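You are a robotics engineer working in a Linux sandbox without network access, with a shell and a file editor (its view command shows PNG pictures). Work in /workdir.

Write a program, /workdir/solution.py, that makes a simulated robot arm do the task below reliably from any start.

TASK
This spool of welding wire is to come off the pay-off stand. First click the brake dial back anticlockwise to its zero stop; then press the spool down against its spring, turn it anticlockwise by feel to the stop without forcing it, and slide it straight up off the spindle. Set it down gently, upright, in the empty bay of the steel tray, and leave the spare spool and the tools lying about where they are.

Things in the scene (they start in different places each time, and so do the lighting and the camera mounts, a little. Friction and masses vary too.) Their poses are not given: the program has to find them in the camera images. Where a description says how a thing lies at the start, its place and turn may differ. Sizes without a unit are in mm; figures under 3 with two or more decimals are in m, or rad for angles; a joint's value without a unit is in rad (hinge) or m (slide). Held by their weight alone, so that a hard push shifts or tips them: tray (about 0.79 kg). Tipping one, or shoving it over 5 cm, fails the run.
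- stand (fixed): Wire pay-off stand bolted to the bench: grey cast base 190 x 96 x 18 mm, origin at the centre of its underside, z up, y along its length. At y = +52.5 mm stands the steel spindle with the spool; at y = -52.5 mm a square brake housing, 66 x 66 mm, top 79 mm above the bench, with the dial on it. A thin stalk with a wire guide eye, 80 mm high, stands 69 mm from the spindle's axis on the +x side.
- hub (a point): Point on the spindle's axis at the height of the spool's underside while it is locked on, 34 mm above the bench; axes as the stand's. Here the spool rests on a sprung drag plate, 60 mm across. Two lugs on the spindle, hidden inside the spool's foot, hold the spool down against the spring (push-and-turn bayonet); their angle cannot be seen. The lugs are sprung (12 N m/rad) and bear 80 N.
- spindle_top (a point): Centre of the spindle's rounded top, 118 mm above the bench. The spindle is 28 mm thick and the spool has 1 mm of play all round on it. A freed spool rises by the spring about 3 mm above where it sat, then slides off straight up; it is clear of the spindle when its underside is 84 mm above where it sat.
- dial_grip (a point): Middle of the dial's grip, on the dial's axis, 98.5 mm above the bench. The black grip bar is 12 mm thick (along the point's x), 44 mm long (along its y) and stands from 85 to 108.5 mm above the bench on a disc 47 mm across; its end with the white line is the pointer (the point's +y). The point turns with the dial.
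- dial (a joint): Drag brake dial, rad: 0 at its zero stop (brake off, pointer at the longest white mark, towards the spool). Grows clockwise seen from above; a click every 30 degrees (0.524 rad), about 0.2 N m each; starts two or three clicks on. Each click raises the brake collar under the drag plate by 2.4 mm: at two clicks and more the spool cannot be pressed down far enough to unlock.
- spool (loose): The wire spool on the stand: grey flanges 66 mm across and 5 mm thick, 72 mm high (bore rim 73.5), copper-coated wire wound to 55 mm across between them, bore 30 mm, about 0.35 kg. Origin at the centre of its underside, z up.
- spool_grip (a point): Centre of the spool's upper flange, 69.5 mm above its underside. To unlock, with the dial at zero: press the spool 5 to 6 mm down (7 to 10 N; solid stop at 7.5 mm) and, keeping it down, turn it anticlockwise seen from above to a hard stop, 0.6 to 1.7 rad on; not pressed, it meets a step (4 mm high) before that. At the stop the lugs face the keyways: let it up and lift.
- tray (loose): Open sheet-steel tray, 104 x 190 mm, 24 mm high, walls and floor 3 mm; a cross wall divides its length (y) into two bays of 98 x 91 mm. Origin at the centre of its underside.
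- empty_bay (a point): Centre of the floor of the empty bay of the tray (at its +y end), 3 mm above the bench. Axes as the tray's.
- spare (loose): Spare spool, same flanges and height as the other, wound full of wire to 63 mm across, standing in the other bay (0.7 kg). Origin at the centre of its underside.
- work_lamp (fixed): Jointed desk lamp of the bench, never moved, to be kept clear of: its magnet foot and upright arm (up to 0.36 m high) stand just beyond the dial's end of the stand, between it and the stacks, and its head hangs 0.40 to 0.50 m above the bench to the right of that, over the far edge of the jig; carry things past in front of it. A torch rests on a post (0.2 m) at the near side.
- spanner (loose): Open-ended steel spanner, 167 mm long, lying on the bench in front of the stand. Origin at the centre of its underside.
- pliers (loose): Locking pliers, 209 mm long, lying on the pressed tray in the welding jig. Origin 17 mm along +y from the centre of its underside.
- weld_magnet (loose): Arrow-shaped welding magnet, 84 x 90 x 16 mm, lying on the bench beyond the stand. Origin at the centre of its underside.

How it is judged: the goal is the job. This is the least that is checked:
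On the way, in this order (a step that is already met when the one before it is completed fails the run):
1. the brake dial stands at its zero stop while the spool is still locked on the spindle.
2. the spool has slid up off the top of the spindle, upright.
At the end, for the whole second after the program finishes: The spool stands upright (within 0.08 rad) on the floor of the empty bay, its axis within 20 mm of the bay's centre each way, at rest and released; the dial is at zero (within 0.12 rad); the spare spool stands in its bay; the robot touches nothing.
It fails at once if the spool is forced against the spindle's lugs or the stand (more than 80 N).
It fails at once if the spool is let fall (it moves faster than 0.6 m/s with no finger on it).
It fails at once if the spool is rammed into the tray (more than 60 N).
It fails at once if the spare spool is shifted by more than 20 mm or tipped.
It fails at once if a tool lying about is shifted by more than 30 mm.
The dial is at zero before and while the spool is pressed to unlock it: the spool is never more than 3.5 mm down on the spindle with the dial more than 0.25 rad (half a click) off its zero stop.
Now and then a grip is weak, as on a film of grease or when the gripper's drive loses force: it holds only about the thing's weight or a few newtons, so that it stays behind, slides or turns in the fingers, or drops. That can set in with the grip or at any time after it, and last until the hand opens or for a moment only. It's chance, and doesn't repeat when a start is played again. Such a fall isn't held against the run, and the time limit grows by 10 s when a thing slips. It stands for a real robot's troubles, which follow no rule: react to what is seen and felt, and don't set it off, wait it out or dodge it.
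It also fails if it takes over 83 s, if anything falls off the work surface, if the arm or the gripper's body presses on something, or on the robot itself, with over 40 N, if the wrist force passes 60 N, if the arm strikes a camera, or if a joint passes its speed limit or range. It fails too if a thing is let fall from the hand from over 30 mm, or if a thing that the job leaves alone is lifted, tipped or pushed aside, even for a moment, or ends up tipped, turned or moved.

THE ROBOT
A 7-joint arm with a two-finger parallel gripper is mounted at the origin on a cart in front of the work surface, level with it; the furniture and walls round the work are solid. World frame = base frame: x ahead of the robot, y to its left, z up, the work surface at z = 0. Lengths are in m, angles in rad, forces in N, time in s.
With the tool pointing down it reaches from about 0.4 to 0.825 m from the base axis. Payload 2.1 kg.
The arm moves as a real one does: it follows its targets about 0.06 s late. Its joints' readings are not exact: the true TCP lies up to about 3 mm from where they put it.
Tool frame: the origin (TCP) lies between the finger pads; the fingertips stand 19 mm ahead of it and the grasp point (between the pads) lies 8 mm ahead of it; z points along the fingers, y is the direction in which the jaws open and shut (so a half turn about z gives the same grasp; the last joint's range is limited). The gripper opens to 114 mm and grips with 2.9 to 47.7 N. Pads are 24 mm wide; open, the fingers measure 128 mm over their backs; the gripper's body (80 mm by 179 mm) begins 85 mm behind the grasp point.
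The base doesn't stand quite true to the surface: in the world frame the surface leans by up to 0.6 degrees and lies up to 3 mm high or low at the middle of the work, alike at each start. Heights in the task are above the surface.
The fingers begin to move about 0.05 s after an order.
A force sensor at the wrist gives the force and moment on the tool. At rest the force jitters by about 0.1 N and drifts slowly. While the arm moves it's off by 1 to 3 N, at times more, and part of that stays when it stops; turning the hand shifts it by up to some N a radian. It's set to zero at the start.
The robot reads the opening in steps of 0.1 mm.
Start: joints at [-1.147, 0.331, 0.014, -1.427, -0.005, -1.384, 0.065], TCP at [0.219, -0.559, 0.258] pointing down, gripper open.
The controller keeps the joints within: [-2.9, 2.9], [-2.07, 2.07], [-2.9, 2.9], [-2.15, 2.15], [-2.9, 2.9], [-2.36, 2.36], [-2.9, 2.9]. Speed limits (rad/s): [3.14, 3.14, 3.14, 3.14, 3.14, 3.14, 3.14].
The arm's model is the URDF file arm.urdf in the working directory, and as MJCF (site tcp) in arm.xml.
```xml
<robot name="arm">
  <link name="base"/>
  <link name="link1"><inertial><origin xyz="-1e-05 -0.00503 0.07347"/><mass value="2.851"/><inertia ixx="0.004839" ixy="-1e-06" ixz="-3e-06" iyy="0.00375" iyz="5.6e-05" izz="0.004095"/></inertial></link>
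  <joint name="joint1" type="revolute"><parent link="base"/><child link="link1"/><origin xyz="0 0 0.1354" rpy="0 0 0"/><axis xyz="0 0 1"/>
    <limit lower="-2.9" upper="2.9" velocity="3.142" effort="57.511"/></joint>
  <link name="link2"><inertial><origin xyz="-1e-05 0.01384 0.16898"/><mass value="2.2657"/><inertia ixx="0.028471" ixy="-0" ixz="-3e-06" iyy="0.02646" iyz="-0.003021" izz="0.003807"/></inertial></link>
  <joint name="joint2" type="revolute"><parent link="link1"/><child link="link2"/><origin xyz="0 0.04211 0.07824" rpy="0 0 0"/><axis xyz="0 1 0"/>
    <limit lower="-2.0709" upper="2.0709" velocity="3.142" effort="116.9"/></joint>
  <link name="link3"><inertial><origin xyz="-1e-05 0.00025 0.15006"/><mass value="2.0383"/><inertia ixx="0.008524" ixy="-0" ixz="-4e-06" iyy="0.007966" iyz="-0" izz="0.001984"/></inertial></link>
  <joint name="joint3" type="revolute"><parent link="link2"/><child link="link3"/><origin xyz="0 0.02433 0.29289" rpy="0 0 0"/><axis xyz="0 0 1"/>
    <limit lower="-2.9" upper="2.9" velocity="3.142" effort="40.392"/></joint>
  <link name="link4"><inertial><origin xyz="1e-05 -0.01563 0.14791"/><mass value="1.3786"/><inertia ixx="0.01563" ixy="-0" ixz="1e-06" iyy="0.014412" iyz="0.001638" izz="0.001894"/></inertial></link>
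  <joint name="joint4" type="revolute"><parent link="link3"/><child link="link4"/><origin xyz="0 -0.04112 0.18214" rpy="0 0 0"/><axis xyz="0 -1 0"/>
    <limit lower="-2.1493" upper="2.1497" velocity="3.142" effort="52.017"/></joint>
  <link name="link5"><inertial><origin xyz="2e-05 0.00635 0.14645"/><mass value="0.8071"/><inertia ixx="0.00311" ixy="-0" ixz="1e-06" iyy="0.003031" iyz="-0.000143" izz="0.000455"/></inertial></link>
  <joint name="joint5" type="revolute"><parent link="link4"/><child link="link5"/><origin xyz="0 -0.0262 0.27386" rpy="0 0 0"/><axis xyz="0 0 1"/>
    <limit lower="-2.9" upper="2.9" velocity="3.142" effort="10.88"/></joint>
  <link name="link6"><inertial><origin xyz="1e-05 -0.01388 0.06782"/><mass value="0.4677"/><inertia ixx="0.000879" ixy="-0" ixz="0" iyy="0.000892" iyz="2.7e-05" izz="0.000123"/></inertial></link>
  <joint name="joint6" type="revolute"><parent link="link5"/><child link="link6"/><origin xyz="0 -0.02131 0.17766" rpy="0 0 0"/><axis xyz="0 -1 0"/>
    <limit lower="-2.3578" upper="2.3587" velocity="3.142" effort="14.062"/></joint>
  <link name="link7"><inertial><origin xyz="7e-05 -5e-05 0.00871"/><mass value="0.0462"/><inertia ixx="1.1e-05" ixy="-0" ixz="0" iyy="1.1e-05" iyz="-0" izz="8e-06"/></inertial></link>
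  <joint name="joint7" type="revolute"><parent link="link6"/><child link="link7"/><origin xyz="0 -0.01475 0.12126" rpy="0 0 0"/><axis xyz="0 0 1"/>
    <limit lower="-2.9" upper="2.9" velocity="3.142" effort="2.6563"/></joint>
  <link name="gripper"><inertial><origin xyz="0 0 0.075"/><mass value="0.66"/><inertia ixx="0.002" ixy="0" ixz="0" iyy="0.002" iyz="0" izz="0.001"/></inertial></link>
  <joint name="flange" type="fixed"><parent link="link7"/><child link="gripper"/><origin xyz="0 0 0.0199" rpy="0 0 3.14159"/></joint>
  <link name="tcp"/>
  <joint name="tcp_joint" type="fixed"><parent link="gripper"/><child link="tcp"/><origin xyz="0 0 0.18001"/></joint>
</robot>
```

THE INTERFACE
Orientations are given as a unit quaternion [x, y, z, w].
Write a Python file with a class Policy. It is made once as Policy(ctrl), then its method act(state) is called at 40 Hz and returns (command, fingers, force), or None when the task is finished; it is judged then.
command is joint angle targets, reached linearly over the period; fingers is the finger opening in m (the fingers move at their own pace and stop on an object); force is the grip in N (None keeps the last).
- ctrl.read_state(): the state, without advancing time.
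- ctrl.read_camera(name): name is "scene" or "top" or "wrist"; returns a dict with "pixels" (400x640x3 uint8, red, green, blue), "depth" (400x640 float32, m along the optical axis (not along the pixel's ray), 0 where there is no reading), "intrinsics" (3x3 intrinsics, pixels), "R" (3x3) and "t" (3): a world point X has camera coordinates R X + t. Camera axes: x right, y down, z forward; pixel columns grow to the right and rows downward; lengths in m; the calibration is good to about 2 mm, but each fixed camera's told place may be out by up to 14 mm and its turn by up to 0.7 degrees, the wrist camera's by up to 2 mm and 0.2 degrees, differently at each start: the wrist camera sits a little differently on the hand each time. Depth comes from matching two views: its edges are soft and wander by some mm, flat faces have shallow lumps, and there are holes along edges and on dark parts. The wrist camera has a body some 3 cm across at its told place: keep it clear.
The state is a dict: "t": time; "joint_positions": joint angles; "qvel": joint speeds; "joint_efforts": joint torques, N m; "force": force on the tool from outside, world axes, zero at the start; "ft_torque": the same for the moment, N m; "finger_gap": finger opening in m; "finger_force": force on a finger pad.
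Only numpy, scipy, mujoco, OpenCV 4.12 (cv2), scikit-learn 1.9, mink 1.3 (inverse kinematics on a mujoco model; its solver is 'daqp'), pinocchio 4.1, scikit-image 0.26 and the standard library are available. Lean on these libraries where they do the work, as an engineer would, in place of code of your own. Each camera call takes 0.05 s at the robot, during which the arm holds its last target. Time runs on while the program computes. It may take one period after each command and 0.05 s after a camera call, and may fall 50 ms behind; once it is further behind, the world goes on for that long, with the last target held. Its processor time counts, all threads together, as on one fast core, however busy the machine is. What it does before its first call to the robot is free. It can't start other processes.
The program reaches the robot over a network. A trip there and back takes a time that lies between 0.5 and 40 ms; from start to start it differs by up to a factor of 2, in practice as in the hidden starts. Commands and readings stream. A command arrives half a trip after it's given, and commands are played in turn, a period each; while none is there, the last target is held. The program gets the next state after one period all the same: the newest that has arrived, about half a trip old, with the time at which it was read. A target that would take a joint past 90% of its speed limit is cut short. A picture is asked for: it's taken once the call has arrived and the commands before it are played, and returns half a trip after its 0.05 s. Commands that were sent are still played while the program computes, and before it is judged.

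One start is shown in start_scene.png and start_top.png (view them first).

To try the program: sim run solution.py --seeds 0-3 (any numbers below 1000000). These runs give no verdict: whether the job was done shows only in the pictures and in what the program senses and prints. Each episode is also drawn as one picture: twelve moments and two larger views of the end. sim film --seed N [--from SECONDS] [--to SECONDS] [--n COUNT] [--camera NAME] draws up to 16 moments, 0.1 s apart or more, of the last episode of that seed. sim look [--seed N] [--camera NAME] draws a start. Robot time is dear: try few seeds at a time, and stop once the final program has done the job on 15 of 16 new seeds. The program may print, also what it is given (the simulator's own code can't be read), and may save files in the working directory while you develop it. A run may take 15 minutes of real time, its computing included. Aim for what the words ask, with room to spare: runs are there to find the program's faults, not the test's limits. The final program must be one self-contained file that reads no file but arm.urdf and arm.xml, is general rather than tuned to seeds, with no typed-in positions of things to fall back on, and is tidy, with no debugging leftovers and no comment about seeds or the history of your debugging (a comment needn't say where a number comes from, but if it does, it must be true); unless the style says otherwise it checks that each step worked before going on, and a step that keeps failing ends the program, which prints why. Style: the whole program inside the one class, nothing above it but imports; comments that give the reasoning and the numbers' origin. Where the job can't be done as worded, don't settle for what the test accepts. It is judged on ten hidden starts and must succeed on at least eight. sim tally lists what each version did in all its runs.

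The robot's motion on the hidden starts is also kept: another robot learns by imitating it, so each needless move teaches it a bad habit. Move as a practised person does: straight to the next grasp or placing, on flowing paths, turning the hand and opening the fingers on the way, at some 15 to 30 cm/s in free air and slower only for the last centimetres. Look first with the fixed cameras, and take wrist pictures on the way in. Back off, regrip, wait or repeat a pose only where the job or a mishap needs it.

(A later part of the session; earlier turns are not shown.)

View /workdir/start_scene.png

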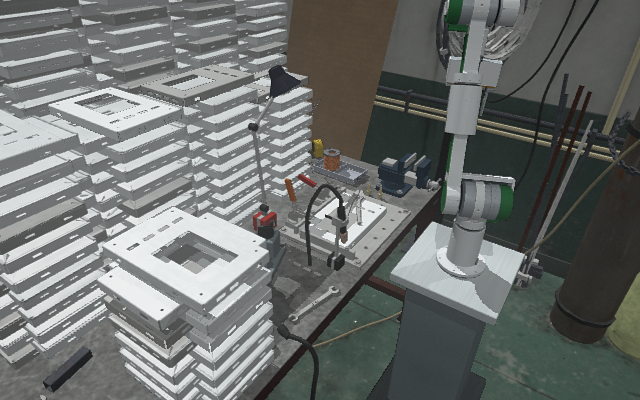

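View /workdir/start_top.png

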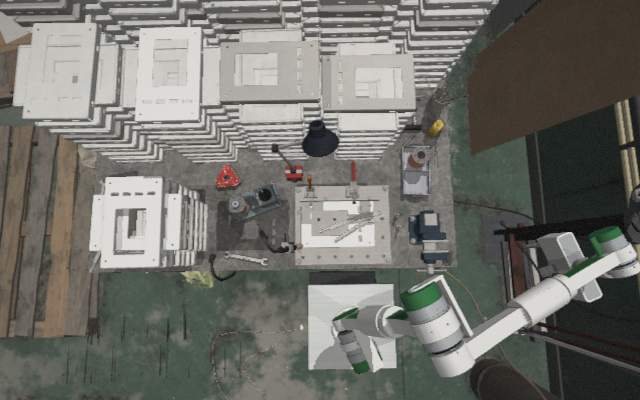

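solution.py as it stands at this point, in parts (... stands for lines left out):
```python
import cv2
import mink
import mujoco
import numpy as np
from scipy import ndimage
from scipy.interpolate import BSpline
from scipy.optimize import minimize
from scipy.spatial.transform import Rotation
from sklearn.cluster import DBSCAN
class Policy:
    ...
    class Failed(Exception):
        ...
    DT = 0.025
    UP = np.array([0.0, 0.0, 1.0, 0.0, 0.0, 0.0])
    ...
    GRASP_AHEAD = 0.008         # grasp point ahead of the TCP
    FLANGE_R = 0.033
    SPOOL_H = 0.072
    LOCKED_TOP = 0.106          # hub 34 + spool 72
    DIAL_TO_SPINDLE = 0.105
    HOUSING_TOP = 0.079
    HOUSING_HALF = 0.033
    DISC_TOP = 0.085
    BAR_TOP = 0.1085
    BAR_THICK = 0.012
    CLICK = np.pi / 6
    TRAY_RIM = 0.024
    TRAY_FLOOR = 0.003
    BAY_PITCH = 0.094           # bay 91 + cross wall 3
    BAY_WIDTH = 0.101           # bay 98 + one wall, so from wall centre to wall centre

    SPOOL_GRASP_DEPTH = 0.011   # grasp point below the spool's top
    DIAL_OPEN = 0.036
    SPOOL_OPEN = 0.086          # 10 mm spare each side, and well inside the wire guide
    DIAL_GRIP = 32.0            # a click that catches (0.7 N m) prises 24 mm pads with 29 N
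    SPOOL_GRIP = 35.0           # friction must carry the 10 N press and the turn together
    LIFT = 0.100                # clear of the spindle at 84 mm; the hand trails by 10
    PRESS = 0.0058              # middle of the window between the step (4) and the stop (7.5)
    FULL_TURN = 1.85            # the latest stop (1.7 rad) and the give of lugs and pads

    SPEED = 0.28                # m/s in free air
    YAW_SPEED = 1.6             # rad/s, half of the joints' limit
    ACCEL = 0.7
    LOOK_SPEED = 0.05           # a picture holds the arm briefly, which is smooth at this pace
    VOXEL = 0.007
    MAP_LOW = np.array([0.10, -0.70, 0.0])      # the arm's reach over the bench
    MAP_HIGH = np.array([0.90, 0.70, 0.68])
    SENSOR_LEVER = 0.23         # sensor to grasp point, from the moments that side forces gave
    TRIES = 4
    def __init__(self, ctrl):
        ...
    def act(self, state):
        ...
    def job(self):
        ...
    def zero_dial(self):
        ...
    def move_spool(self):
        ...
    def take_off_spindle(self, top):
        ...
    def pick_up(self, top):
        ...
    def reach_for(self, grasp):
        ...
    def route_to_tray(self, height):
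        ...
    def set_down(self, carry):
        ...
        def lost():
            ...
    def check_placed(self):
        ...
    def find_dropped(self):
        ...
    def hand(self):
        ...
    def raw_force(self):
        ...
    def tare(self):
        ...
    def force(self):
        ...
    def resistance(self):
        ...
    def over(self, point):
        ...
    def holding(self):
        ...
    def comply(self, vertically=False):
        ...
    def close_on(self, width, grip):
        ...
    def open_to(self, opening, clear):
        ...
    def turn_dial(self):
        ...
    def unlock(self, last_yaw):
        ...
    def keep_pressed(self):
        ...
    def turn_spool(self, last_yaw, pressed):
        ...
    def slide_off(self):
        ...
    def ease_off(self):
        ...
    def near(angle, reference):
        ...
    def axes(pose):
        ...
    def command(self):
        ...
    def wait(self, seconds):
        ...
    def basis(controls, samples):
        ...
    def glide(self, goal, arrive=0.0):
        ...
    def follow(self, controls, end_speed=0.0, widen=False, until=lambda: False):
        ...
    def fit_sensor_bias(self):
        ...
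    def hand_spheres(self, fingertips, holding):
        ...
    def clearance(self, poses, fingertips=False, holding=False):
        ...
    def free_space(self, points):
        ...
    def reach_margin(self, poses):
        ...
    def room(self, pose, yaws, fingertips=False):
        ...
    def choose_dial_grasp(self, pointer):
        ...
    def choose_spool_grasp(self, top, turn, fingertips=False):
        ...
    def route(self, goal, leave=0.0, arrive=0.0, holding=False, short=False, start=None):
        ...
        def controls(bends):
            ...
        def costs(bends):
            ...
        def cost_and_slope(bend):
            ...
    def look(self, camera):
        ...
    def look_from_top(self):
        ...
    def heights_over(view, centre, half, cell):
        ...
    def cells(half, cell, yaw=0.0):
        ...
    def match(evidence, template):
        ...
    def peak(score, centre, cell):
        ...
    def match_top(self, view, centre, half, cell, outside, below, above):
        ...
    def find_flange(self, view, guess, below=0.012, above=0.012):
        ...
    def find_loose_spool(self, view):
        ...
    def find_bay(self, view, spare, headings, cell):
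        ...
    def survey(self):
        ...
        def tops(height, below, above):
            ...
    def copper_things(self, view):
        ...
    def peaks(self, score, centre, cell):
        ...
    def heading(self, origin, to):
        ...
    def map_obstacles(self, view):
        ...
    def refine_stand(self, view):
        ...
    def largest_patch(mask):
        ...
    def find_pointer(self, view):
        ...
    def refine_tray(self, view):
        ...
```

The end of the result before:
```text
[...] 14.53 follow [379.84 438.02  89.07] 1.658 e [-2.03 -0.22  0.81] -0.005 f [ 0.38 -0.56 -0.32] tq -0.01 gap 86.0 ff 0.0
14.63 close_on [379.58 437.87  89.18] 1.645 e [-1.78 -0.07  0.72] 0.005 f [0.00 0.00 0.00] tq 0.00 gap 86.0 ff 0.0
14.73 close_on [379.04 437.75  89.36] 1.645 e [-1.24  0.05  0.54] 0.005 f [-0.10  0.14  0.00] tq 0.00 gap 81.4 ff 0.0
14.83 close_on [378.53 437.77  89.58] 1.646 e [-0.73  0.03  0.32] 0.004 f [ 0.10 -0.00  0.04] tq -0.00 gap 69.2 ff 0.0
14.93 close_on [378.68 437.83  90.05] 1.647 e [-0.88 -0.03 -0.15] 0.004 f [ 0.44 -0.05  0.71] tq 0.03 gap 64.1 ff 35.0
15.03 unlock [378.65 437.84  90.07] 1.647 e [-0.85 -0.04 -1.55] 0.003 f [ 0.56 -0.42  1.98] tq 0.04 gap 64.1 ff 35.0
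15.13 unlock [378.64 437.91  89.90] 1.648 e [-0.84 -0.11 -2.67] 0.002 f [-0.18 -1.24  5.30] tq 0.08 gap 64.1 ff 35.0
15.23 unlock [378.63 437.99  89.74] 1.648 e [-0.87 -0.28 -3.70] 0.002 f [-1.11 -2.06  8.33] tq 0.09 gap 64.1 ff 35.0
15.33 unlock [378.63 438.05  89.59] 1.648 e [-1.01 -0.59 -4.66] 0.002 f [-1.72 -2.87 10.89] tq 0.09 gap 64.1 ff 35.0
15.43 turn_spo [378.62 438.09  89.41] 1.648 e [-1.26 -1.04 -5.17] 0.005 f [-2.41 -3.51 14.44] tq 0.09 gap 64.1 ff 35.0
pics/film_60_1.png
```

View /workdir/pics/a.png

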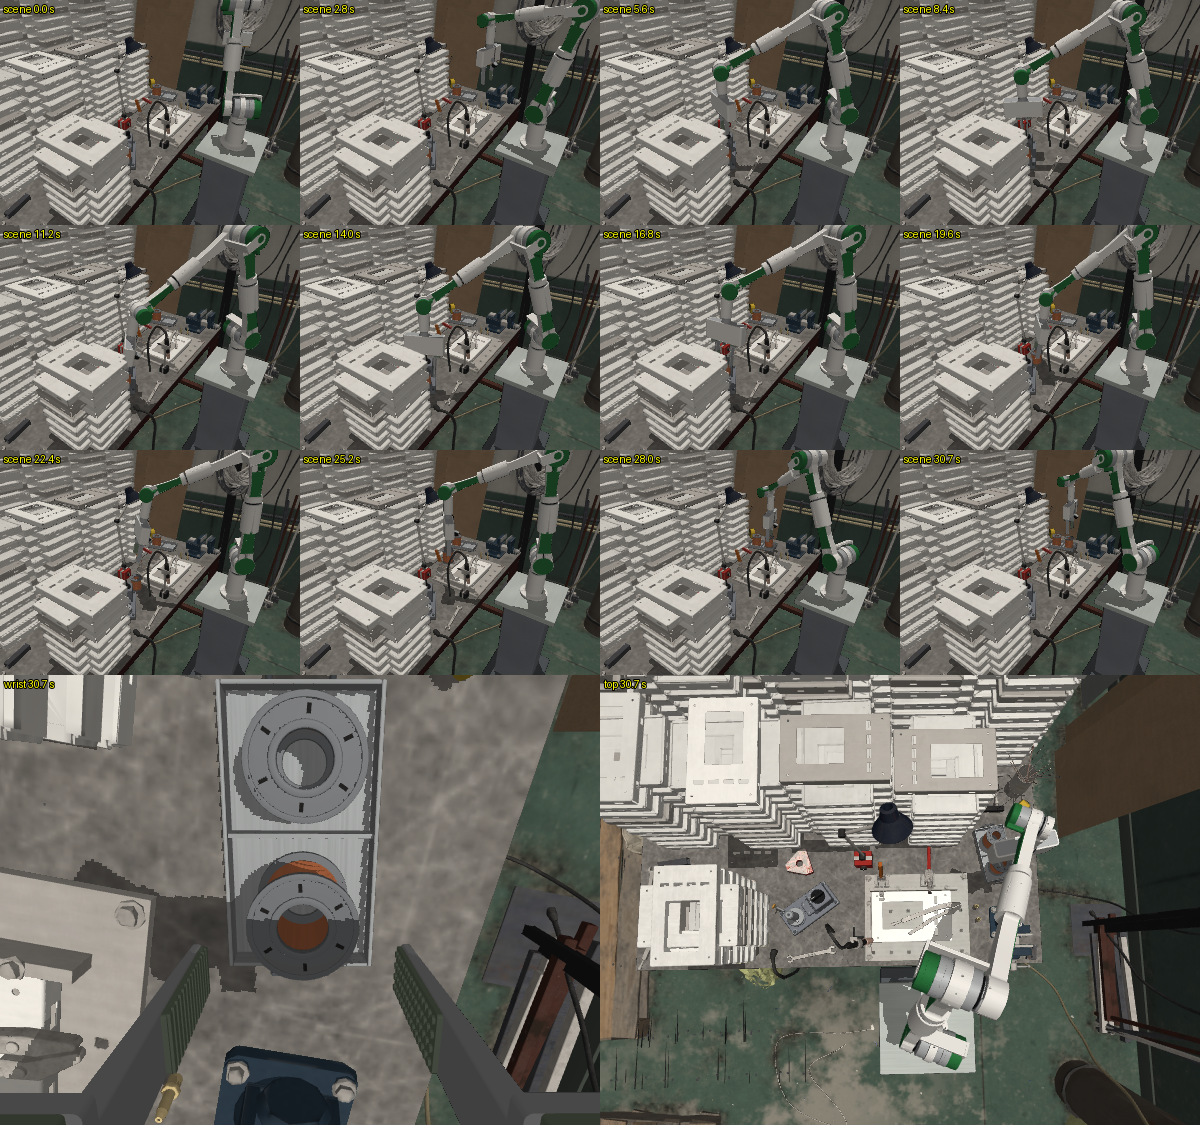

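```bash
cd /workdir; sed -i 's/SPOOL_GRIP = 35.0 /SPOOL_GRIP = 45.0 /' solution.py; sed -n 1,470p solution.py
```

```bash
cd /workdir; sed -n 470,900p solution.py; awk 'length>105' solution.py
```

```text
import cv2
import mink
import mujoco
import numpy as np
from scipy import ndimage
from scipy.interpolate import BSpline
from scipy.optimize import minimize
from scipy.spatial.transform import Rotation
from sklearn.cluster import DBSCAN


class Policy:
    """Zero the brake dial, unlock the spool, and stand it in the tray's empty bay.

    The job is one generator (job) that yields a command per control period.

    A hand pose is [x, y, z, yaw, lean, roll] of the grasp point. Yaw is the heading of
    the tool's x axis (the wrist camera's side). Lean tips the hand towards that side and
    leaves the pads upright; roll tips it along the jaws' axis. Both serve to take the
    hand's wide body away from the lamp, torch cable and stack that crowd the stand.
    """

    class Failed(Exception):
        """A step did not work; the message says why."""

    DT = 0.025
    UP = np.array([0.0, 0.0, 1.0, 0.0, 0.0, 0.0])

    # Sizes from the task's description; heights are above the bench.
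    GRASP_AHEAD = 0.008         # grasp point ahead of the TCP
    FLANGE_R = 0.033
    SPOOL_H = 0.072
    LOCKED_TOP = 0.106          # hub 34 + spool 72
    DIAL_TO_SPINDLE = 0.105
    HOUSING_TOP = 0.079
    HOUSING_HALF = 0.033
    DISC_TOP = 0.085
    BAR_TOP = 0.1085
    BAR_THICK = 0.012
    CLICK = np.pi / 6
    TRAY_RIM = 0.024
    TRAY_FLOOR = 0.003
    BAY_PITCH = 0.094           # bay 91 + cross wall 3
    BAY_WIDTH = 0.101           # bay 98 + one wall, so from wall centre to wall centre

    SPOOL_GRASP_DEPTH = 0.011   # grasp point below the spool's top
    DIAL_OPEN = 0.036
    SPOOL_OPEN = 0.086          # 10 mm spare each side, and well inside the wire guide
    DIAL_GRIP = 32.0            # a click that catches (0.7 N m) prises 24 mm pads with 29 N
    SPOOL_GRIP = 45.0           # friction must carry the 10 N press and the turn together
    LIFT = 0.100                # clear of the spindle at 84 mm; the hand trails by 10
    PRESS = 0.0058              # middle of the window between the step (4) and the stop (7.5)
    FULL_TURN = 1.85            # the latest stop (1.7 rad) and the give of lugs and pads

    SPEED = 0.28                # m/s in free air
    YAW_SPEED = 1.6             # rad/s, half of the joints' limit
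    ACCEL = 0.7
    LOOK_SPEED = 0.05           # a picture holds the arm briefly, which is smooth at this pace
    VOXEL = 0.007
    MAP_LOW = np.array([0.10, -0.70, 0.0])      # the arm's reach over the bench
    MAP_HIGH = np.array([0.90, 0.70, 0.68])
    SENSOR_LEVER = 0.23         # sensor to grasp point, from the moments that side forces gave
    TRIES = 4

    def __init__(self, ctrl):
        self.ctrl = ctrl
        self.model = mujoco.MjModel.from_xml_path("arm.xml")
        self.target = mink.Configuration(self.model)
        self.measured = mink.Configuration(self.model)
        self.tool_task = mink.FrameTask("tcp", "site", position_cost=1.0, orientation_cost=0.5)
        # The spare freedom is used to keep joint 3 near zero, that is, the elbow up.
        self.elbow_task = mink.PostureTask(self.model, cost=[0, 0, 3e-3, 0, 0, 0, 0])
        self.elbow_task.set_target(np.zeros(7))
        self.limits = [mink.ConfigurationLimit(self.model, min_distance_from_limits=0.02)]
        self.opening, self.grip = None, self.DIAL_GRIP
        self.map_shift = np.zeros(3)
        self.readings = []
        self.sensor_bias = np.zeros(3)
        self.steps = self.job()

    def act(self, state):
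        self.state = state
        self.measured.update(state["joint_positions"])
        try:
            return next(self.steps, None)
        except self.Failed as why:
            print(f"Stopped at {state['t']:.1f} s: {why}")
            return None

    # ------------------------------------------------------------------ the job

    def job(self):
        self.target.update(self.state["joint_positions"])
        self.pose, self.speed = self.hand(), 0.0
        self.opening = self.state["finger_gap"]
        self.survey()
        yield from self.zero_dial()
        yield from self.move_spool()
        print(f"Done at {self.state['t']:.1f} s: the dial is at zero and the spool is in its bay.")

    def zero_dial(self):
        # The pointer starts two or three clicks on; come in half-way between the two.
        hover = self.choose_dial_grasp(self.stand_yaw - 2.5 * self.CLICK) + 0.10 * self.UP
        self.opening = 0.07     # wide enough not to hide the housing from the wrist camera
        yield from self.follow(self.route(hover, arrive=0.05), self.LOOK_SPEED)
        self.fit_sensor_bias()
        view = self.look("wrist")
        self.refine_stand(view)
        pointer = self.find_pointer(view)

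        for attempt in range(self.TRIES):
            grasp = self.choose_dial_grasp(pointer)
            self.opening = self.DIAL_OPEN
            yield from self.follow(self.glide(grasp, arrive=0.04 if attempt == 0 else 0.0))
            # Rolled pads meet the bar by its edges, which widens the grip.
            if (yield from self.close_on(self.BAR_THICK + 0.01 * abs(grasp[5]), self.DIAL_GRIP)):
                yield from self.turn_dial()
            yield from self.open_to(self.DIAL_OPEN, clear=0.026)
            pointer = self.find_pointer(self.look("wrist"))
            if abs(pointer - self.stand_yaw) < 0.09:
                return
            print("The dial is not at zero yet; gripping it again.")
        raise self.Failed("the dial will not turn back to its zero stop")

    def move_spool(self):
        """Bring the spool to the bay, fetching it again from wherever a slip leaves it."""
        top = self.locked_top
        for _ in range(self.TRIES):
            on_spindle = np.linalg.norm((top - self.locked_top)[:2]) < 0.008
            carry = yield from (self.take_off_spindle(top) if on_spindle else self.pick_up(top))
            placed = carry is not None and (yield from self.set_down(carry))
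            top = yield from (self.check_placed() if placed else self.find_dropped())
            # The bay's walls leave the spool 12 mm of play along the tray and 16 across.
            if (np.linalg.norm((top - self.bay)[:2]) < 0.018
                    and abs(top[2] - self.bay[2] - self.TRAY_FLOOR - self.SPOOL_H) < 0.004):
                return
            print("The spool is not in its bay; fetching it.")
        raise self.Failed("the spool keeps ending up outside its bay")

    def take_off_spindle(self, top):
        """Grip, unlock and lift the spool, whose top is given. Returns the route to the tray."""
        turn_left, blocked = self.FULL_TURN, False
        for attempt in range(2 * self.TRIES):
            # Locked, the spool sits at its first height or lower; freed, 3 mm higher.
            rise = top[2] - self.locked_top[2]
            free = rise > 0.0018 and not blocked
            grasp, last_yaw = self.choose_spool_grasp(top, 0.0 if free else turn_left)
            yield from self.reach_for(grasp)
            if (yield from self.close_on(2 * self.FLANGE_R, self.SPOOL_GRIP)):
                self.seat = self.hand()[2] - rise
                if free or (yield from self.unlock(last_yaw)):
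                    carry = self.route_to_tray(self.seat + self.LIFT)
                    if (yield from self.slide_off()):
                        return carry
                    blocked = self.holding()
                # A slipping spool turns less than the hand, so always allow the shortest turn.
                turn_left = max(turn_left - (self.pose[3] - grasp[3]), 0.7)
            yield from self.open_to(self.SPOOL_OPEN, clear=0.078)
            yield from self.wait(0.15)      # the spool settles on its spring
            top = self.find_flange(self.look("wrist"), self.locked_top, below=0.009, above=0.02)
            if top is None:
                return None
        raise self.Failed("the spool will not come off the spindle")

    def pick_up(self, top):
        """Lift a spool that stands free. Returns the route to the tray, or None if it was missed."""
        grasp, _ = self.choose_spool_grasp(top, 0.0, fingertips=True)
        yield from self.reach_for(grasp)
        if (yield from self.close_on(2 * self.FLANGE_R, self.SPOOL_GRIP)):
            carry = self.route_to_tray(self.pose[2] + 0.04)
            yield from self.follow(self.glide(carry[0]), self.LOOK_SPEED)
            return carry
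        return None

    def reach_for(self, grasp):
        """Bring the open fingers round the spool: directly if they are there, else from above."""
        if self.over(grasp):
            yield from self.follow(self.glide(grasp))
        else:
            leave = 0.06 if self.pose[2] < grasp[2] + 0.04 else 0.0
            yield from self.follow(self.route(grasp, leave, arrive=0.06, short=True), widen=True)

    def route_to_tray(self, height):
        """The carry from the given height above the hand's place to a view over the bay."""
        start = np.r_[self.pose[:2], height, self.pose[3:]]
        above = self.SPOOL_H - self.SPOOL_GRASP_DEPTH + 0.095
        hover = np.r_[self.bay + [0, 0, above], self.tray_yaw, self.pose[4], 0]
        return self.route(hover, leave=0.04, arrive=0.04, holding=True, start=start)

    def set_down(self, carry):
        """Carry the spool over and lower it until the floor takes it. False if it is lost."""
        def lost():
            return not self.holding()

        carry[:2] += self.pose - carry[0]
        if not (yield from self.follow(carry, self.LOOK_SPEED, until=lost)):
            return False
        view = self.look("wrist")
        self.refine_tray(view)
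        # See where the spool really sits in the fingers: it may have slid down them.
        hand = self.hand()[:3]
        top = self.find_flange(view, hand + [0, 0, self.SPOOL_GRASP_DEPTH], below=0.025, above=0.006)
        if top is None:
            top = hand + [0, 0, self.SPOOL_GRASP_DEPTH]
        rest = self.bay + [0, 0, self.TRAY_FLOOR + self.SPOOL_H] + hand - top
        rest = np.r_[rest, self.tray_yaw, self.pose[4], 0]

        creep = 0.018           # with the arm's 3.5 N/mm and 0.1 s of delay, a touch of 6 N
        self.tare()
        yield from self.follow(self.glide(rest + 0.007 * self.UP, arrive=0.05), creep,
                               until=lambda: lost() or self.force()[2] > 8.0)
        if self.force()[2] < 3.0:
            self.tare()
        while not lost() and self.force()[2] < 3.0:     # about the spool's weight
            # If the grip is weak, the floor pushes the spool up the pads without being felt.
            if self.pose[2] < rest[2] - 0.007:
                break
            self.pose[2] -= creep * self.DT
            yield self.command()
        if lost():
            return False
        self.pose[2] = self.hand()[2]
        yield from self.open_to(self.SPOOL_OPEN, clear=0.078)
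        return True

    def check_placed(self):
        """Draw the hand off the spool and return the top of the spool as it then stands."""
        yield from self.follow(self.glide(self.pose + 0.07 * self.UP))
        top = self.find_flange(self.look("wrist"), self.bay + [0, 0, self.TRAY_FLOOR + self.SPOOL_H])
        return top if top is not None else (yield from self.find_dropped())

    def find_dropped(self):
        """Look down from where the spool was lost and return its top, if it stands upright."""
        print("The spool is not in the fingers; looking for it.")
        self.opening = self.SPOOL_OPEN
        if self.pose[2] < 0.15:     # too low to see all of it
            yield from self.follow(self.glide(self.pose + (0.16 - self.pose[2]) * self.UP))
        for _ in range(self.TRIES):
            yield from self.wait(0.5)       # it may still be rocking
            top = self.find_loose_spool(self.look("wrist"))
            if top is not None:
                return top
        raise self.Failed("the spool was dropped and does not stand upright below the hand")

    # ------------------------------------------------------------------ by feel

    def hand(self):
        """The measured hand pose."""
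        tcp = self.measured.get_transform_frame_to_world("tcp", "site")
        axes = tcp.rotation().as_matrix()
        yaw, lean, roll = Rotation.from_matrix(axes * [1, -1, -1]).as_euler("ZYX")
        point = tcp.translation() + self.GRASP_AHEAD * axes[:, 2]
        return np.r_[point, self.near(yaw, np.arctan2(point[1], point[0])), lean, roll]

    def raw_force(self):
        """The wrist force without the part of the sensor's offset that turns with the hand."""
        return self.state["force"] - self.axes(self.hand()) @ self.sensor_bias

    def tare(self):
        self.zero_force, self.zero_moment = self.raw_force(), self.state["ft_torque"]

    def force(self):
        return self.raw_force() - self.zero_force

    def resistance(self):
        """Torque against an anticlockwise turn, about the vertical through the grasp point."""
        lever = self.SENSOR_LEVER * self.axes(self.pose)[:, 2]
        return (self.zero_moment - self.state["ft_torque"] + np.cross(lever, self.force()))[2]

    def over(self, point):
        """Whether the point lies between the open fingers, seen from above."""
        return np.linalg.norm(point[:2] - self.pose[:2]) < 0.008

    def holding(self):
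        return abs(self.state["finger_gap"] - 2 * self.FLANGE_R) < 0.006

    def comply(self, vertically=False):
        """Command the pose, giving way to side forces so that the part's own axis guides the hand."""
        push = self.force() * [1, 1, 0.5 * vertically]
        size = np.linalg.norm(push)
        if size > 1.5:          # below that it may be the sensor's error
            self.pose[:3] += push / size * min(0.002 * (size - 1.5), 0.015) * self.DT
        return self.command()

    def close_on(self, width, grip):
        """Close the fingers. True if they stopped on something of that width."""
        self.opening, self.grip = 0.0, grip
        self.speed, gaps = 0.0, []
        for tick in range(80):
            if tick < 4:        # the arm settles before the fingers arrive
                self.tare()
            yield self.comply()
            gaps.append(self.state["finger_gap"])
            if tick > 8 and gaps[-4] - gaps[-1] < 0.0003:
                break
        return abs(gaps[-1] - width) < 0.005

    def open_to(self, opening, clear):
        """Open the fingers and wait until their gap is over clear."""
        self.opening, self.speed = opening, 0.0
        for _ in range(60):
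            yield self.command()
            if self.state["finger_gap"] > clear:
                return
        raise self.Failed("the fingers do not open")

    def turn_dial(self):
        """Click the dial anticlockwise to its stop, which is due where the pointer faces the spool."""
        gap, spin = self.state["finger_gap"], 0.0
        while self.pose[3] < self.stand_yaw + 0.15:
            # A click that catches lets go with a snap, which kicks the light last joint:
            # ease through it, and slow down for the stop as well.
            spin = min(spin + 3.0 * self.DT, np.interp(self.resistance(), [0.15, 0.35], [0.75, 0.15]),
                       0.25 + 5.0 * max(self.stand_yaw - self.pose[3], 0))
            self.pose[3] += spin * self.DT
            yield self.comply(vertically=True)
            if self.state["finger_gap"] > gap + 0.004:
                print("The dial prised the fingers apart; gripping again.")
                break
            # With friction a click takes up to 0.5 N m. Past the last click's crest, 0.26 rad
            # from zero, the dial runs freely, so less than that already shows the stop.
            if self.resistance() > (0.35 if self.hand()[3] > self.stand_yaw - 0.15 else 1.0):
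                break
        yield from self.ease_off()

    def unlock(self, last_yaw):
        """Press the spool down and turn it. True if it met the stop while held down."""
        for _ in range(60):
            self.keep_pressed()
            yield self.comply()
            if self.seat - self.hand()[2] > self.PRESS - 0.0008 or self.force()[2] > 14.0:
                break
        if self.force()[2] < 4.5:       # the spring needs 7 N or more
            print("The fingers slid down the spool; gripping again.")
            return False
        return (yield from self.turn_spool(last_yaw, min(self.force()[2], 9.0)))

    def keep_pressed(self):
        """Steer the measured depth: under the spring's load the arm yields by 2 to 6 mm."""
        short = self.PRESS - (self.seat - self.hand()[2])
        speed = np.clip(6.0 * short, -0.01, 0.022)
        if self.force()[2] > 14.0:      # more than the spring gives: on something solid
            speed = min(speed, -0.003)
        self.pose[2] -= speed * self.DT

    def turn_spool(self, last_yaw, pressed):
        """Turn the pressed spool anticlockwise. False if the grip or the room ends before the stop."""
        spin = 0.0
        while self.pose[3] < last_yaw:
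            spin = min(spin + 4.0 * self.DT, 0.75, 0.25 + 5.0 * (last_yaw - self.pose[3]))
            self.pose[3] += spin * self.DT
            self.keep_pressed()
            yield self.comply()
            if not self.holding() or self.force()[2] < pressed / 2:
                print("The spool slipped in the fingers while turning; gripping again.")
                return False
            if self.resistance() > 0.45:        # twice the drag plate's friction
                yield from self.ease_off()
                return True
        print("No stop within this stroke; gripping again for another.")
        return False

    def slide_off(self):
        """Draw the spool up the spindle. False if the lugs hold it or it stays behind."""
        speed = 0.0
        while self.pose[2] < self.seat + self.LIFT:
            # Creep until the lugs are inside the keyways: a locked spool stops dead.
            free = self.hand()[2] > self.seat + 0.003
            speed = min(speed + 0.4 * self.DT, 0.13 if free else 0.03)
            self.pose[2] += speed * self.DT
            yield self.comply()
            if self.force()[2] < -20.0:     # its weight and rubbing come to about half of that
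                print("The spool is still held on the spindle; unlocking again.")
                self.pose[2] = self.hand()[2] - 0.002
                yield from self.wait(0.15)
                return False
            if not self.holding():
                print("The spool slipped from the fingers on the spindle; gripping again.")
                return False
        self.speed = speed
        return True

    def ease_off(self):
        """Take back the target's lead over the hand, so that nothing strains against a stop."""
        self.pose[3] = self.hand()[3] - 0.01
        for _ in range(4):
            yield self.comply()

    # ------------------------------------------------------------------ motion

    @staticmethod
    def near(angle, reference):
        return reference + (angle - reference + np.pi) % (2 * np.pi) - np.pi

    @staticmethod
    def axes(pose):
        """Tool axes in the world for one pose or an (n, 6) array of them."""
        return Rotation.from_euler("ZYX", pose[..., 3:]).as_matrix() * [1, -1, -1]

    def command(self):
        axes = self.axes(self.pose)
        self.tool_task.set_target(mink.SE3.from_rotation_and_translation(
            mink.SO3.from_matrix(axes), self.pose[:3] - self.GRASP_AHEAD * axes[:, 2]))
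        for _ in range(2):
            step = mink.solve_ik(self.target, [self.tool_task, self.elbow_task], 1.0, "daqp",
                                 damping=1e-6, limits=self.limits)
            self.target.integrate_inplace(step, 1.0)
        return self.target.q, self.opening, self.grip

    def wait(self, seconds):
        for _ in range(round(seconds / self.DT)):
            yield self.command()

    @staticmethod
    def basis(controls, samples):
        """Matrix from control points to samples of a clamped B-spline."""
        k = min(3, controls - 1)
        knots = np.r_[np.zeros(k), np.linspace(0, 1, controls - k + 1), np.ones(k)]
        return BSpline.design_matrix(np.linspace(0, 1, samples), knots, k).toarray()

    def glide(self, goal, arrive=0.0):
        """Control points of a short move, whose last part, if asked, is straight down."""
        above = [goal + share * arrive * self.UP for share in (1.0, 0.5)] if arrive else []
        return np.array([self.pose, *above, goal])

    def follow(self, controls, end_speed=0.0, widen=False, until=lambda: False):
        """Run along a spline as fast as the limits allow. False if until() cut it short.

        With widen, the fingers open for the spool as soon as the hand is on its way.
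        """
        path = self.basis(len(controls), 300) @ controls
        # Turning counts as distance, scaled so that both speed limits coincide.
        arm = self.SPEED / self.YAW_SPEED
        legs = np.diff(path, axis=0) * [1, 1, 1, arm, 2 * arm, 2 * arm]
        ds = np.linalg.norm(legs, axis=1) + 1e-9
        bend = np.linalg.norm(np.diff(legs / ds[:, None], axis=0), axis=1) / ds[1:]
        v = np.r_[self.speed, np.minimum(self.SPEED, np.sqrt(self.ACCEL / (bend + 1e-6))), end_speed]
        for i in range(1, len(v)):
            v[i] = min(v[i], np.sqrt(v[i - 1] ** 2 + 2 * self.ACCEL * ds[i - 1]))
        for i in range(len(v) - 2, -1, -1):     # braking is gentler: it ends near things
            v[i] = min(v[i], np.sqrt(v[i + 1] ** 2 + self.ACCEL * ds[i]))
        times = np.r_[0, np.cumsum(2 * ds / (v[1:] + v[:-1]))]

        unloaded = self.raw_force()
        for t in np.linspace(0, times[-1], int(np.ceil(times[-1] / self.DT)) + 1)[1:]:
            self.pose = np.array([np.interp(t, times, column) for column in path.T])
            if widen and np.linalg.norm((self.pose - path[0])[:3]) > 0.01:
                self.opening = self.SPOOL_OPEN
            yield self.command()
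            self.readings.append((self.axes(self.hand()), self.state["force"]))
            if np.linalg.norm(self.raw_force() - unloaded) > 28.0:
                self.pose = self.hand()
                yield self.command()
                raise self.Failed("the hand ran into something on its way")
            if until():
                self.speed = 0.0
                return False
        self.speed = end_speed
        return True

    def fit_sensor_bias(self):
        """Fit the readings so far, all from free air, as axes @ bias + constant.

        The ridge term keeps the bias at zero along any axis that has not been tipped or turned.
        """
        axes, forces = (np.array(column) for column in zip(*self.readings))
        a = (axes - axes.mean(0)).reshape(-1, 3)
        b = (forces - forces.mean(0)).ravel()
        self.sensor_bias = np.linalg.solve(a.T @ a + 0.5 * np.eye(3), a.T @ b)
```

```text

    # ------------------------------------------------------------------ keeping clear

    def hand_spheres(self, fingertips, holding):
        """Spheres (x, y, z, radius) about the grasp point, in tool axes, that fill the hand.

        Of the body's 80 mm, a slab takes 54 and a small boss opposite the camera the rest
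        (measured with the scene camera). Small spheres mark the slab's edges.
        """
        finger = (2 * self.FLANGE_R if holding else self.SPOOL_OPEN) / 2 + 0.002
        spheres = [(0, y, z, 0.027) for y in np.linspace(-0.063, 0.063, 5) for z in (-0.112, -0.16)]
        spheres += [(x, y, z, 0.005) for x in (-0.022, 0.022) for y in (-0.085, 0.085)
                    for z in np.linspace(-0.09, -0.18, 5)]
        spheres += [(x, y, -0.09, 0.005) for x in (-0.022, 0.022) for y in (-0.06, -0.03, 0, 0.03, 0.06)]
        spheres += [(-0.035, 0, -0.103, 0.022), (0.085, 0, -0.169, 0.022),      # boss, camera
                    (0, 0, -0.22, 0.025), (0, 0, -0.27, 0.025), (0, 0, -0.33, 0.06)]    # wrist
        heights = (-0.07, -0.05, -0.025, 0.0) if fingertips else (-0.07, -0.05)
        spheres += [(0, y, z, 0.012) for y in (-finger, finger) for z in heights]
        return np.array(spheres)

    def clearance(self, poses, fingertips=False, holding=False):
        """Distance from each sphere of the hand (and load) to the nearest thing, per pose."""
        spheres = self.hand_spheres(fingertips, holding)
        axes = self.axes(poses)
        points = poses[:, None, :3] + spheres[:, :3] @ axes.transpose(0, 2, 1)
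        radii = spheres[:, 3]
        if holding:             # the spool hangs upright whatever the lean
            rim = [(0.028 * np.cos(a), 0.028 * np.sin(a), -0.06) for a in np.arange(8) * np.pi / 4]
            load = np.array([(0, 0, -0.005), (0, 0, -0.032), *rim])
            points = np.concatenate([points, poses[:, None, :3] + load], axis=1)
            radii = np.r_[radii, self.FLANGE_R, self.FLANGE_R, [0.005] * 8]
        return self.free_space(points.reshape(-1, 3)).reshape(len(poses), -1) - radii

    def free_space(self, points):
        """Distance from each point to the nearest thing in the map."""
        cells = (points - self.map_shift - self.MAP_LOW) / self.VOXEL
        return ndimage.map_coordinates(self.distance, cells.T, order=1, mode="nearest")

    def reach_margin(self, poses):
        """How far (m) each pose is inside the elbow's range and the last joint's."""
        wrist = poses[:, :3] - 0.329 * self.axes(poses)[:, :, 2]
        span = np.linalg.norm(wrist - [0, 0, 0.214], axis=1)    # shoulder to wrist: 0.44..0.93
        twist = np.abs(poses[:, 3] - np.arctan2(wrist[:, 1], wrist[:, 0]))
        return np.minimum(np.minimum(span - 0.46, 0.89 - span), 0.1 * (2.6 - twist))

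    def room(self, pose, yaws, fingertips=False):
        """Clearance of the hand at a pose for each yaw; negative where the arm cannot do it."""
        poses = np.tile(pose, (len(yaws), 1))
        poses[:, 3] = yaws
        return np.where(self.reach_margin(poses) > 0, self.clearance(poses, fingertips).min(1), -0.05)

    def choose_dial_grasp(self, pointer):
        """The pads lie along the bar; the hand tips only as far as its sweep needs to be clear."""
        yaws = np.linspace(pointer, self.stand_yaw + 0.03, 14)
        options = []
        for lean in np.linspace(-0.3, 0.5, 9):
            for roll in np.linspace(-0.32, 0.32, 9):
                # The open fingers' lowest corner stays 5 mm above the dial's disc.
                drop = 0.011 * np.cos(lean) + 0.012 * abs(lean) + 0.6 * self.DIAL_OPEN * abs(roll)
                pose = np.r_[self.dial + [0, 0, self.DISC_TOP + 0.005 + drop], pointer, lean, roll]
                room = self.room(pose, yaws).min()
                cost = 0.012 * abs(lean) + 0.025 * abs(roll) - min(room, 0.016)
                options.append((cost, pose))
        return min(options, key=lambda option: option[0])[1]

    def choose_spool_grasp(self, top, turn, fingertips=False):
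        """The grasp of the spool with the given top, and the last yaw it can be turned to.

        Any yaw grips a round flange. Best is an upright hand with room for the whole turn
        at a yaw between the present one and the tray's. Failing that the hand leans, and
        failing that the stroke is shorter and may have to be repeated.
        """
        point = top - [0, 0, self.SPOOL_GRASP_DEPTH]
        step = self.FULL_TURN / 24
        yaws = np.arctan2(top[1], top[0]) + np.arange(-2.6, 2.6, step)
        # On a second grip the hand is there already, and turning it back is mere delay.
        pull_to_tray = 0.0 if self.over(top) else 0.5
        options = []
        for lean in np.linspace(-0.4, 0.4, 9):
            # The hand passes every height from the pressed spool to the top of the spindle.
            room = np.min([self.room(np.r_[point + [0, 0, dz], 0, lean, 0], yaws, fingertips)
                           for dz in (-self.PRESS, 0.04, 0.09)], axis=0)
            for n in (24, 20, 16, 13, 9) if turn else (0,):
                least = np.lib.stride_tricks.sliding_window_view(room, n + 1).min(1)
                first = yaws[:len(least)]
                travel = (first - self.pose[3]) ** 2 + pull_to_tray * (first + 1.15 - self.tray_yaw) ** 2
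                cost = (60 * np.maximum(0.02 - least, 0) + 600 * np.maximum(0.012 - least, 0)
                        + 3.0 * abs(lean) + 1.5 * max(turn - n * step, 0) - 0.005 * n + 0.1 * travel)
                i = np.argmin(cost)
                options.append((cost[i], least[i], first[i], first[i] + n * step, lean))
        _, least, first, last, lean = min(options)
        if least < 0.002:
            raise self.Failed("there is no room for the hand round the spool")
        return np.r_[point, first, lean, 0], last

    def route(self, goal, leave=0.0, arrive=0.0, holding=False, short=False, start=None):
        """Control points of a short smooth path to the goal that keeps the hand clear.

        It leaves straight up and arrives straight down over the given lengths. A short route
        goes from part to part: it bends once and may pass closer to things.
        """
        shares = (0.5, 1.0) if short else (1.0,)
        start = self.pose if start is None else start
        head = [start] + [start + s * leave * self.UP for s in shares if leave]
        tail = [goal + s * arrive * self.UP for s in shares[::-1]] + [goal]
        count = 1 if short else 3
        line = np.linspace(head[-1], tail[0], count + 2)[1:-1]
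        basis = self.basis(len(head) + count + len(tail), 20 if short else 44)
        scale = np.array([1, 1, 1, 0.1, 0.3, 0.3])   # metres that a unit of each coordinate is worth

        def controls(bends):
            middle = line + bends.reshape(-1, count, 6) / scale
            return np.concatenate([np.tile(head, (len(middle), 1, 1)), middle,
                                   np.tile(tail, (len(middle), 1, 1))], axis=1)

        def costs(bends):
            points = controls(bends)
            poses = (basis @ points).reshape(-1, 6)
            lack = np.maximum((0.022 if short else 0.03) - self.clearance(poses, True, holding), 0)
            strain = np.maximum(0.01 - self.reach_margin(poses), 0)
            crowding = ((lack ** 3).sum(1) / 0.03 + strain ** 2).reshape(len(points), -1).mean(1)
            inner = points[:, len(head) - 1:len(head) + count + 1] * scale
            return (np.diff(inner, axis=1) ** 2).sum((1, 2)) + 2000 * crowding

        def cost_and_slope(bend):
            c = costs(np.vstack([bend, bend + 1e-4 * np.eye(len(bend))]))
            return c[0], (c[1:] - c[0]) / 1e-4

        # Thin things can be passed on either side or above, so try several first guesses.
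        guesses = np.array([np.tile([dx, 0, dz, 0, 0, 0], count) for dx in (0, -0.05, 0.05)
                            for dz in (0, 0.05, 0.1, 0.16)])
        best = minimize(cost_and_slope, guesses[np.argmin(costs(guesses))], jac=True,
                        method="L-BFGS-B", options={"maxfun": 25, "ftol": 1e-4}).x
        return controls(best)[0]

    # ------------------------------------------------------------------ seeing

    def look(self, camera):
        """A picture, with the world point of every pixel (NaN where there is no depth)."""
        view = dict(self.ctrl.read_camera(camera))
        k = view["intrinsics"]
        depth = np.where(view["depth"] > 0, view["depth"], np.nan).astype(np.float32)
        u = ((np.arange(depth.shape[1]) - k[0, 2]) / k[0, 0]).astype(np.float32)
        v = ((np.arange(depth.shape[0]) - k[1, 2]) / k[1, 1]).astype(np.float32)
        local = cv2.merge([depth * u, depth * v[:, None], depth])
        view["points"] = cv2.transform(local, np.c_[view["R"].T, -view["R"].T @ view["t"]])
        return view

    def look_from_top(self):
        """The top camera's picture, its pose corrected so that the bench is the plane z = 0."""
        view = self.look("top")
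        points = view["points"][::2, ::2].reshape(-1, 3)
        inside = ((points[:, :2] > self.MAP_LOW[:2]) & (points[:, :2] < self.MAP_HIGH[:2])).all(1)
        low = points[inside & (np.abs(points[:, 2]) < 0.04)].astype(float)
        a = np.c_[low[:, :2], np.ones(len(low))]
        plane = np.array([0, 0, np.percentile(low[:, 2], 30)])
        for band in (0.015, 0.01, 0.007, 0.005, 0.005):
            on = np.abs(low[:, 2] - a @ plane) < band
            plane = np.linalg.lstsq(a[on], low[on, 2], rcond=None)[0]
        pivot = low[on].mean(0)
        turn = Rotation.from_rotvec([-plane[1], plane[0], 0]).as_matrix()
        move = pivot * [1, 1, 0] - turn @ pivot
        view["points"] = cv2.transform(view["points"], np.c_[turn, move])
        view["R"] = view["R"] @ turn.T
        view["t"] = view["t"] - view["R"] @ move
        return view

    @staticmethod
    def heights_over(view, centre, half, cell):
        """Height seen through each cell of a level square: a plan, true to scale at centre's z.

        Rows run along x and columns along y, with the centre in the middle cell.
        """
        n = round(half / cell)
        corner = centre - [n * cell, n * cell, 0]
        r = view["R"]
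        to_image = view["intrinsics"] @ np.c_[cell * r[:, 1], cell * r[:, 0], r @ corner + view["t"]]
        return cv2.warpPerspective(view["points"][..., 2], to_image, (2 * n + 1, 2 * n + 1),
                                   flags=cv2.INTER_NEAREST | cv2.WARP_INVERSE_MAP,
                                   borderValue=np.nan)

    @staticmethod
    def cells(half, cell, yaw=0.0):
        """Coordinates of a template's cells along and across the heading yaw."""
        n = round(half / cell)
        x, y = np.mgrid[-n:n + 1, -n:n + 1] * cell
        return x * np.cos(yaw) + y * np.sin(yaw), y * np.cos(yaw) - x * np.sin(yaw)

    @staticmethod
    def match(evidence, template):
        """Score of the template at every cell: 1 where all the evidence agrees with it."""
        template = (template / np.abs(template).sum()).astype(np.float32)
        return cv2.filter2D(evidence.astype(np.float32), -1, template, borderType=cv2.BORDER_CONSTANT)

    @staticmethod
    def peak(score, centre, cell):
        index = np.unravel_index(np.argmax(score), score.shape)
        return score[index], centre + np.r_[(np.array(index) - len(score) // 2) * cell, 0]

    def match_top(self, view, centre, half, cell, outside, below, above):
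        """Score map for a flat top at centre's height that stands free of its surroundings.

        outside is the template: each cell's signed distance from the top's outline. Depth
        edges wander, so the outline is blurred over 3 mm. Holes in the depth and things
        higher than the top, which may hide it, count neither for nor against.
        """
        rise = self.heights_over(view, centre, half, cell) - centre[2]
        evidence = np.select([rise < -below, rise < above], [-1.0, 1.0])
        return self.match(evidence, np.clip(-outside / 0.003, -1, 1) * (outside < 0.012))

    def find_flange(self, view, guess, below=0.012, above=0.012):
        """Centre of the top of a level flange near the guess, in a wrist picture, or None."""
        heights = self.heights_over(view, guess, 0.04, 0.002) - guess[2]
        heights = heights[(heights > -below) & (heights < above)]
        if len(heights) < 150:
            return None
        # The flange is the commonest level there; the spindle's top and the pads are not flat.
        levels = np.arange(-below, above, 0.001)
        level = levels[np.argmax((np.abs(heights - levels[:, None]) < 0.0015).sum(1))]
        centre = guess + [0, 0, np.median(heights[np.abs(heights - level) < 0.002])]
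        cell = 0.0007
        outside = np.hypot(*self.cells(0.045, cell)) - self.FLANGE_R
        score, centre = self.peak(self.match_top(view, centre, 0.08, cell, outside, 0.004, 0.016),
                                  centre, cell)
        return centre if score > 0.4 else None

    def find_loose_spool(self, view):
        """Top of an upright spool that is not where the map has one, or is back on the spindle."""
        points = view["points"][::3, ::3].reshape(-1, 3)
        points = points[(points[:, 2] > 0.05) & (points[:, 2] < self.hand()[2] - 0.03)]
        new = points[self.free_space(points) > 0.014]
        guesses = [self.locked_top + [0, 0, 0.005]]
        if len(new):
            labels = DBSCAN(eps=0.01, min_samples=8).fit_predict(new)
            for label in range(labels.max() + 1):
                thing = new[labels == label]
                highest = thing[thing[:, 2] > np.percentile(thing[:, 2], 90) - 0.006]
                if len(highest) > 40:
                    guesses.append(highest.mean(0))
        tops = (self.find_flange(view, guess) for guess in guesses)
        return next((top for top in tops
                     if top is not None and np.linalg.norm(top - self.spare) > self.FLANGE_R), None)

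    def find_bay(self, view, spare, headings, cell):
        """Score, centre and heading (towards the spare) of the empty bay beside a spool."""
        centre = spare * [1, 1, 0] + [0, 0, spare[2] - self.SPOOL_H - self.TRAY_FLOOR + self.TRAY_RIM]
        heights = self.heights_over(view, centre, 0.19, cell) - centre[2] + self.TRAY_RIM
        known = heights < self.TRAY_RIM + 0.012
        evidence = np.where(known, np.clip(heights, 0, self.TRAY_RIM) / self.TRAY_RIM, 0.15)
        x, y = self.cells(0.19, cell)
        found = []
        for yaw in headings:
            along, across = self.cells(0.085, cell, yaw)
            off_wall = np.abs(np.maximum(np.abs(along) - self.BAY_PITCH / 2,
                                         np.abs(across) - self.BAY_WIDTH / 2))
            wall = np.exp(-(off_wall / 0.003) ** 2)
            beside = (off_wall > 0.006) & (off_wall < 0.014)
            score = 2 * self.match(evidence, wall / wall.sum() - beside / beside.sum())
            # The spare stands in the other bay, within its play of that bay's centre.
            fits = np.hypot(x + self.BAY_PITCH * np.cos(yaw), y + self.BAY_PITCH * np.sin(yaw)) < 0.02
            found.append((*self.peak(score * fits, centre, cell), yaw))
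        score, bay, yaw = max(found, key=lambda entry: entry[0])
        return score, bay - [0, 0, self.TRAY_RIM], yaw

    def survey(self):
        """Find the stand and the tray, and map everything else, from the top camera."""
        view = self.look_from_top()
        cell, half = 0.003, 0.7
        middle = (self.MAP_LOW + self.MAP_HIGH) / 2 * [1, 1, 0]
        disc = np.hypot(*self.cells(0.048, cell)) - self.FLANGE_R + 0.002

        def tops(height, below, above):
            return self.match_top(view, middle + [0, 0, height], half, cell, disc, below, above)

        # The stand is a round top at the spool's height with the housing 105 mm from it.
        spools, housings = tops(self.LOCKED_TOP, 0.012, 0.018), tops(self.HOUSING_TOP, 0.012, 0.026)
        x, y = self.cells(half, cell)
        pairs = []
        for score, spool in self.peaks(spools, middle, cell):
            beside = np.abs(np.hypot(x + middle[0] - spool[0], y + middle[1] - spool[1])
                            - self.DIAL_TO_SPINDLE) < 0.004
            other, dial = self.peak(housings * beside, middle, cell)
            pairs.append((min(score, other), spool, dial))
        score, spool, self.dial = max(pairs, key=lambda pair: pair[0], default=(0, None, None))
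        if score < 0.4:
            raise self.Failed("the top camera does not show the stand with its spool")
        self.locked_top = spool + [0, 0, self.LOCKED_TOP]
        self.stand_yaw = self.heading(self.dial, spool)

        # The tray is a square of low walls beside a round, copper-wound thing.
        trays = []
        for wire in self.copper_things(view):
            centre = np.r_[wire[:, :2].mean(0), self.TRAY_FLOOR + self.SPOOL_H]
            score, spare = self.peak(self.match_top(view, centre, 0.08, cell, disc, 0.03, 0.008), centre, cell)
            if score > 0.25 and np.linalg.norm(spare - centre) < 0.04 < np.linalg.norm((spare - spool)[:2]):
                trays.append((*self.find_bay(view, spare, np.radians(np.arange(-180, 180, 6)), cell), spare))
        score, self.bay, self.tray_yaw, self.spare = max(trays, key=lambda tray: tray[0],
                                                         default=(0, None, None, None))
        if score < 0.08:
            raise self.Failed("the top camera does not show the tray with the spare")
        self.map_obstacles(view)

    def copper_things(self, view):
        """The world points of each patch of copper colour low over the bench."""
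        hsv = cv2.cvtColor(view["pixels"], cv2.COLOR_RGB2HSV)
        points = view["points"][cv2.inRange(hsv, (4, 75, 30), (17, 255, 255)) > 0]
        points = points[((points > self.MAP_LOW) & (points < [*self.MAP_HIGH[:2], 0.15])).all(1)]
        if len(points) == 0:
            return []
        labels = DBSCAN(eps=0.02, min_samples=12).fit_predict(points)
        return [points[labels == label] for label in range(labels.max() + 1)]

    def peaks(self, score, centre, cell):
        """The good local maxima of a score map, best first."""
        score, found = score.copy(), []
        while score.max() > 0.4 and len(found) < 10:
            found.append(self.peak(score, centre, cell))
            row, column = np.unravel_index(np.argmax(score), score.shape)
            cv2.circle(score, (int(column), int(row)), round(0.05 / cell), 0, -1)
        return found

    def heading(self, origin, to):
        """Direction from origin to a point, within half a turn of the arm's own direction there."""
        return self.near(np.arctan2(to[1] - origin[1], to[0] - origin[0]),
                         np.arctan2(origin[1], origin[0]))

    def map_obstacles(self, view):
        """Grid of the distance to the nearest thing seen, the arm itself left out."""
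        depth = np.where(view["depth"] > 0, view["depth"], 9.0).astype(np.float32)
        # Soft edges leave a veil of false points behind each thing; keep the near side only.
        points = view["points"][depth - cv2.erode(depth, np.ones((3, 3))) < 0.025]
        points = points[((points > self.MAP_LOW) & (points < self.MAP_HIGH)).all(1)]
        joints = np.vstack([self.measured.data.xpos, self.hand()[:3]])
        for a, b in zip(joints[:-1], joints[1:]):
            along = np.clip((points - a) @ (b - a) / ((b - a) @ (b - a)), 0, 1)
            points = points[np.linalg.norm(points - a - along[:, None] * (b - a), axis=1) > 0.13]
        solid = np.zeros(np.ceil((self.MAP_HIGH - self.MAP_LOW) / self.VOXEL).astype(int) + 1, bool)
        solid[tuple(np.round((points - self.MAP_LOW) / self.VOXEL).astype(int).T)] = True
        # What the camera cannot see under counts as solid, but for the lamp's head (from 0.40 m).
        under = round(0.37 / self.VOXEL)
        solid[..., under::-1] = np.logical_or.accumulate(solid[..., under::-1], axis=2)
        self.distance = (ndimage.distance_transform_edt(~solid) * self.VOXEL).astype(np.float32)

    def refine_stand(self, view):
        """Place the spool and the dial from close by; the difference corrects the whole map."""
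        spool = self.find_flange(view, self.locked_top)
        if spool is None:
            raise self.Failed("the wrist camera does not show the spool on the stand")
        shift = spool - self.locked_top
        along, across = self.cells(0.047, 0.0007, self.stand_yaw)
        square = np.maximum(np.abs(along), np.abs(across)) - self.HOUSING_HALF
        centre = self.dial + shift + [0, 0, self.HOUSING_TOP]
        score, housing = self.peak(self.match_top(view, centre, 0.065, 0.0007, square, 0.005, 0.009),
                                   centre, 0.0007)
        span = np.linalg.norm((spool - housing)[:2])
        if score < 0.3 or abs(span - self.DIAL_TO_SPINDLE) > 0.005:
            raise self.Failed("the wrist camera does not show the brake housing beside the spool")
        self.map_shift, self.locked_top = shift, spool
        self.bay, self.spare = self.bay + shift, self.spare + shift
        self.dial = housing - [0, 0, self.HOUSING_TOP]
        self.stand_yaw = self.heading(housing, spool)

    @staticmethod
    def largest_patch(mask):
        count, labels, stats, _ = cv2.connectedComponentsWithStats(mask.astype(np.uint8))
        return labels == 1 + np.argmax(stats[1:, cv2.CC_STAT_AREA]) if count > 1 else mask > 0

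    def find_pointer(self, view):
        """Heading of the white line on top of the dial's black bar."""
        offset = view["points"] - (self.dial + [0, 0, self.BAR_TOP]).astype(np.float32)
        radius2 = offset[..., 0] ** 2 + offset[..., 1] ** 2
        bar = self.largest_patch((np.abs(offset[..., 2]) < 0.005) & (radius2 < 0.024 ** 2))
        if bar.sum() < 150:
            raise self.Failed("the wrist camera does not show the dial's bar")
        grey = cv2.cvtColor(view["pixels"], cv2.COLOR_RGB2GRAY)
        white = self.largest_patch(bar & (grey > np.percentile(grey[bar], [50, 97]).mean()))
        points = offset[white][:, :2]
        if len(points) < 10:
            raise self.Failed("the wrist camera does not show the dial's white line")
        line = np.linalg.eigh(np.cov(points.T))[1][:, 1]
        line *= np.sign(line @ points.mean(0))
        pointer = self.near(np.arctan2(line[1], line[0]), self.stand_yaw)
        if not -0.5 < (self.stand_yaw - pointer) / self.CLICK < 3.7:
            raise self.Failed("the dial's pointer is seen outside its range")
        return pointer

    def refine_tray(self, view):
        """Place the spare and the empty bay from close by."""
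        spare = self.find_flange(view, self.spare)
        if spare is None:
            raise self.Failed("the wrist camera does not show the spare spool")
        score, bay, yaw = self.find_bay(view, spare, self.tray_yaw + np.radians(np.arange(-9, 10, 3)), 0.0015)
        if score < 0.1:
            raise self.Failed("the wrist camera does not show the empty bay")
        self.spare, self.bay, self.tray_yaw = spare, bay, yaw
            score, spare = self.peak(self.match_top(view, centre, 0.08, cell, disc, 0.03, 0.008), centre, cell)
            if score > 0.25 and np.linalg.norm(spare - centre) < 0.04 < np.linalg.norm((spare - spool)[:2]):
                trays.append((*self.find_bay(view, spare, np.radians(np.arange(-180, 180, 6)), cell), spare))
        score, bay, yaw = self.find_bay(view, spare, self.tray_yaw + np.radians(np.arange(-9, 10, 3)), 0.0015)
```

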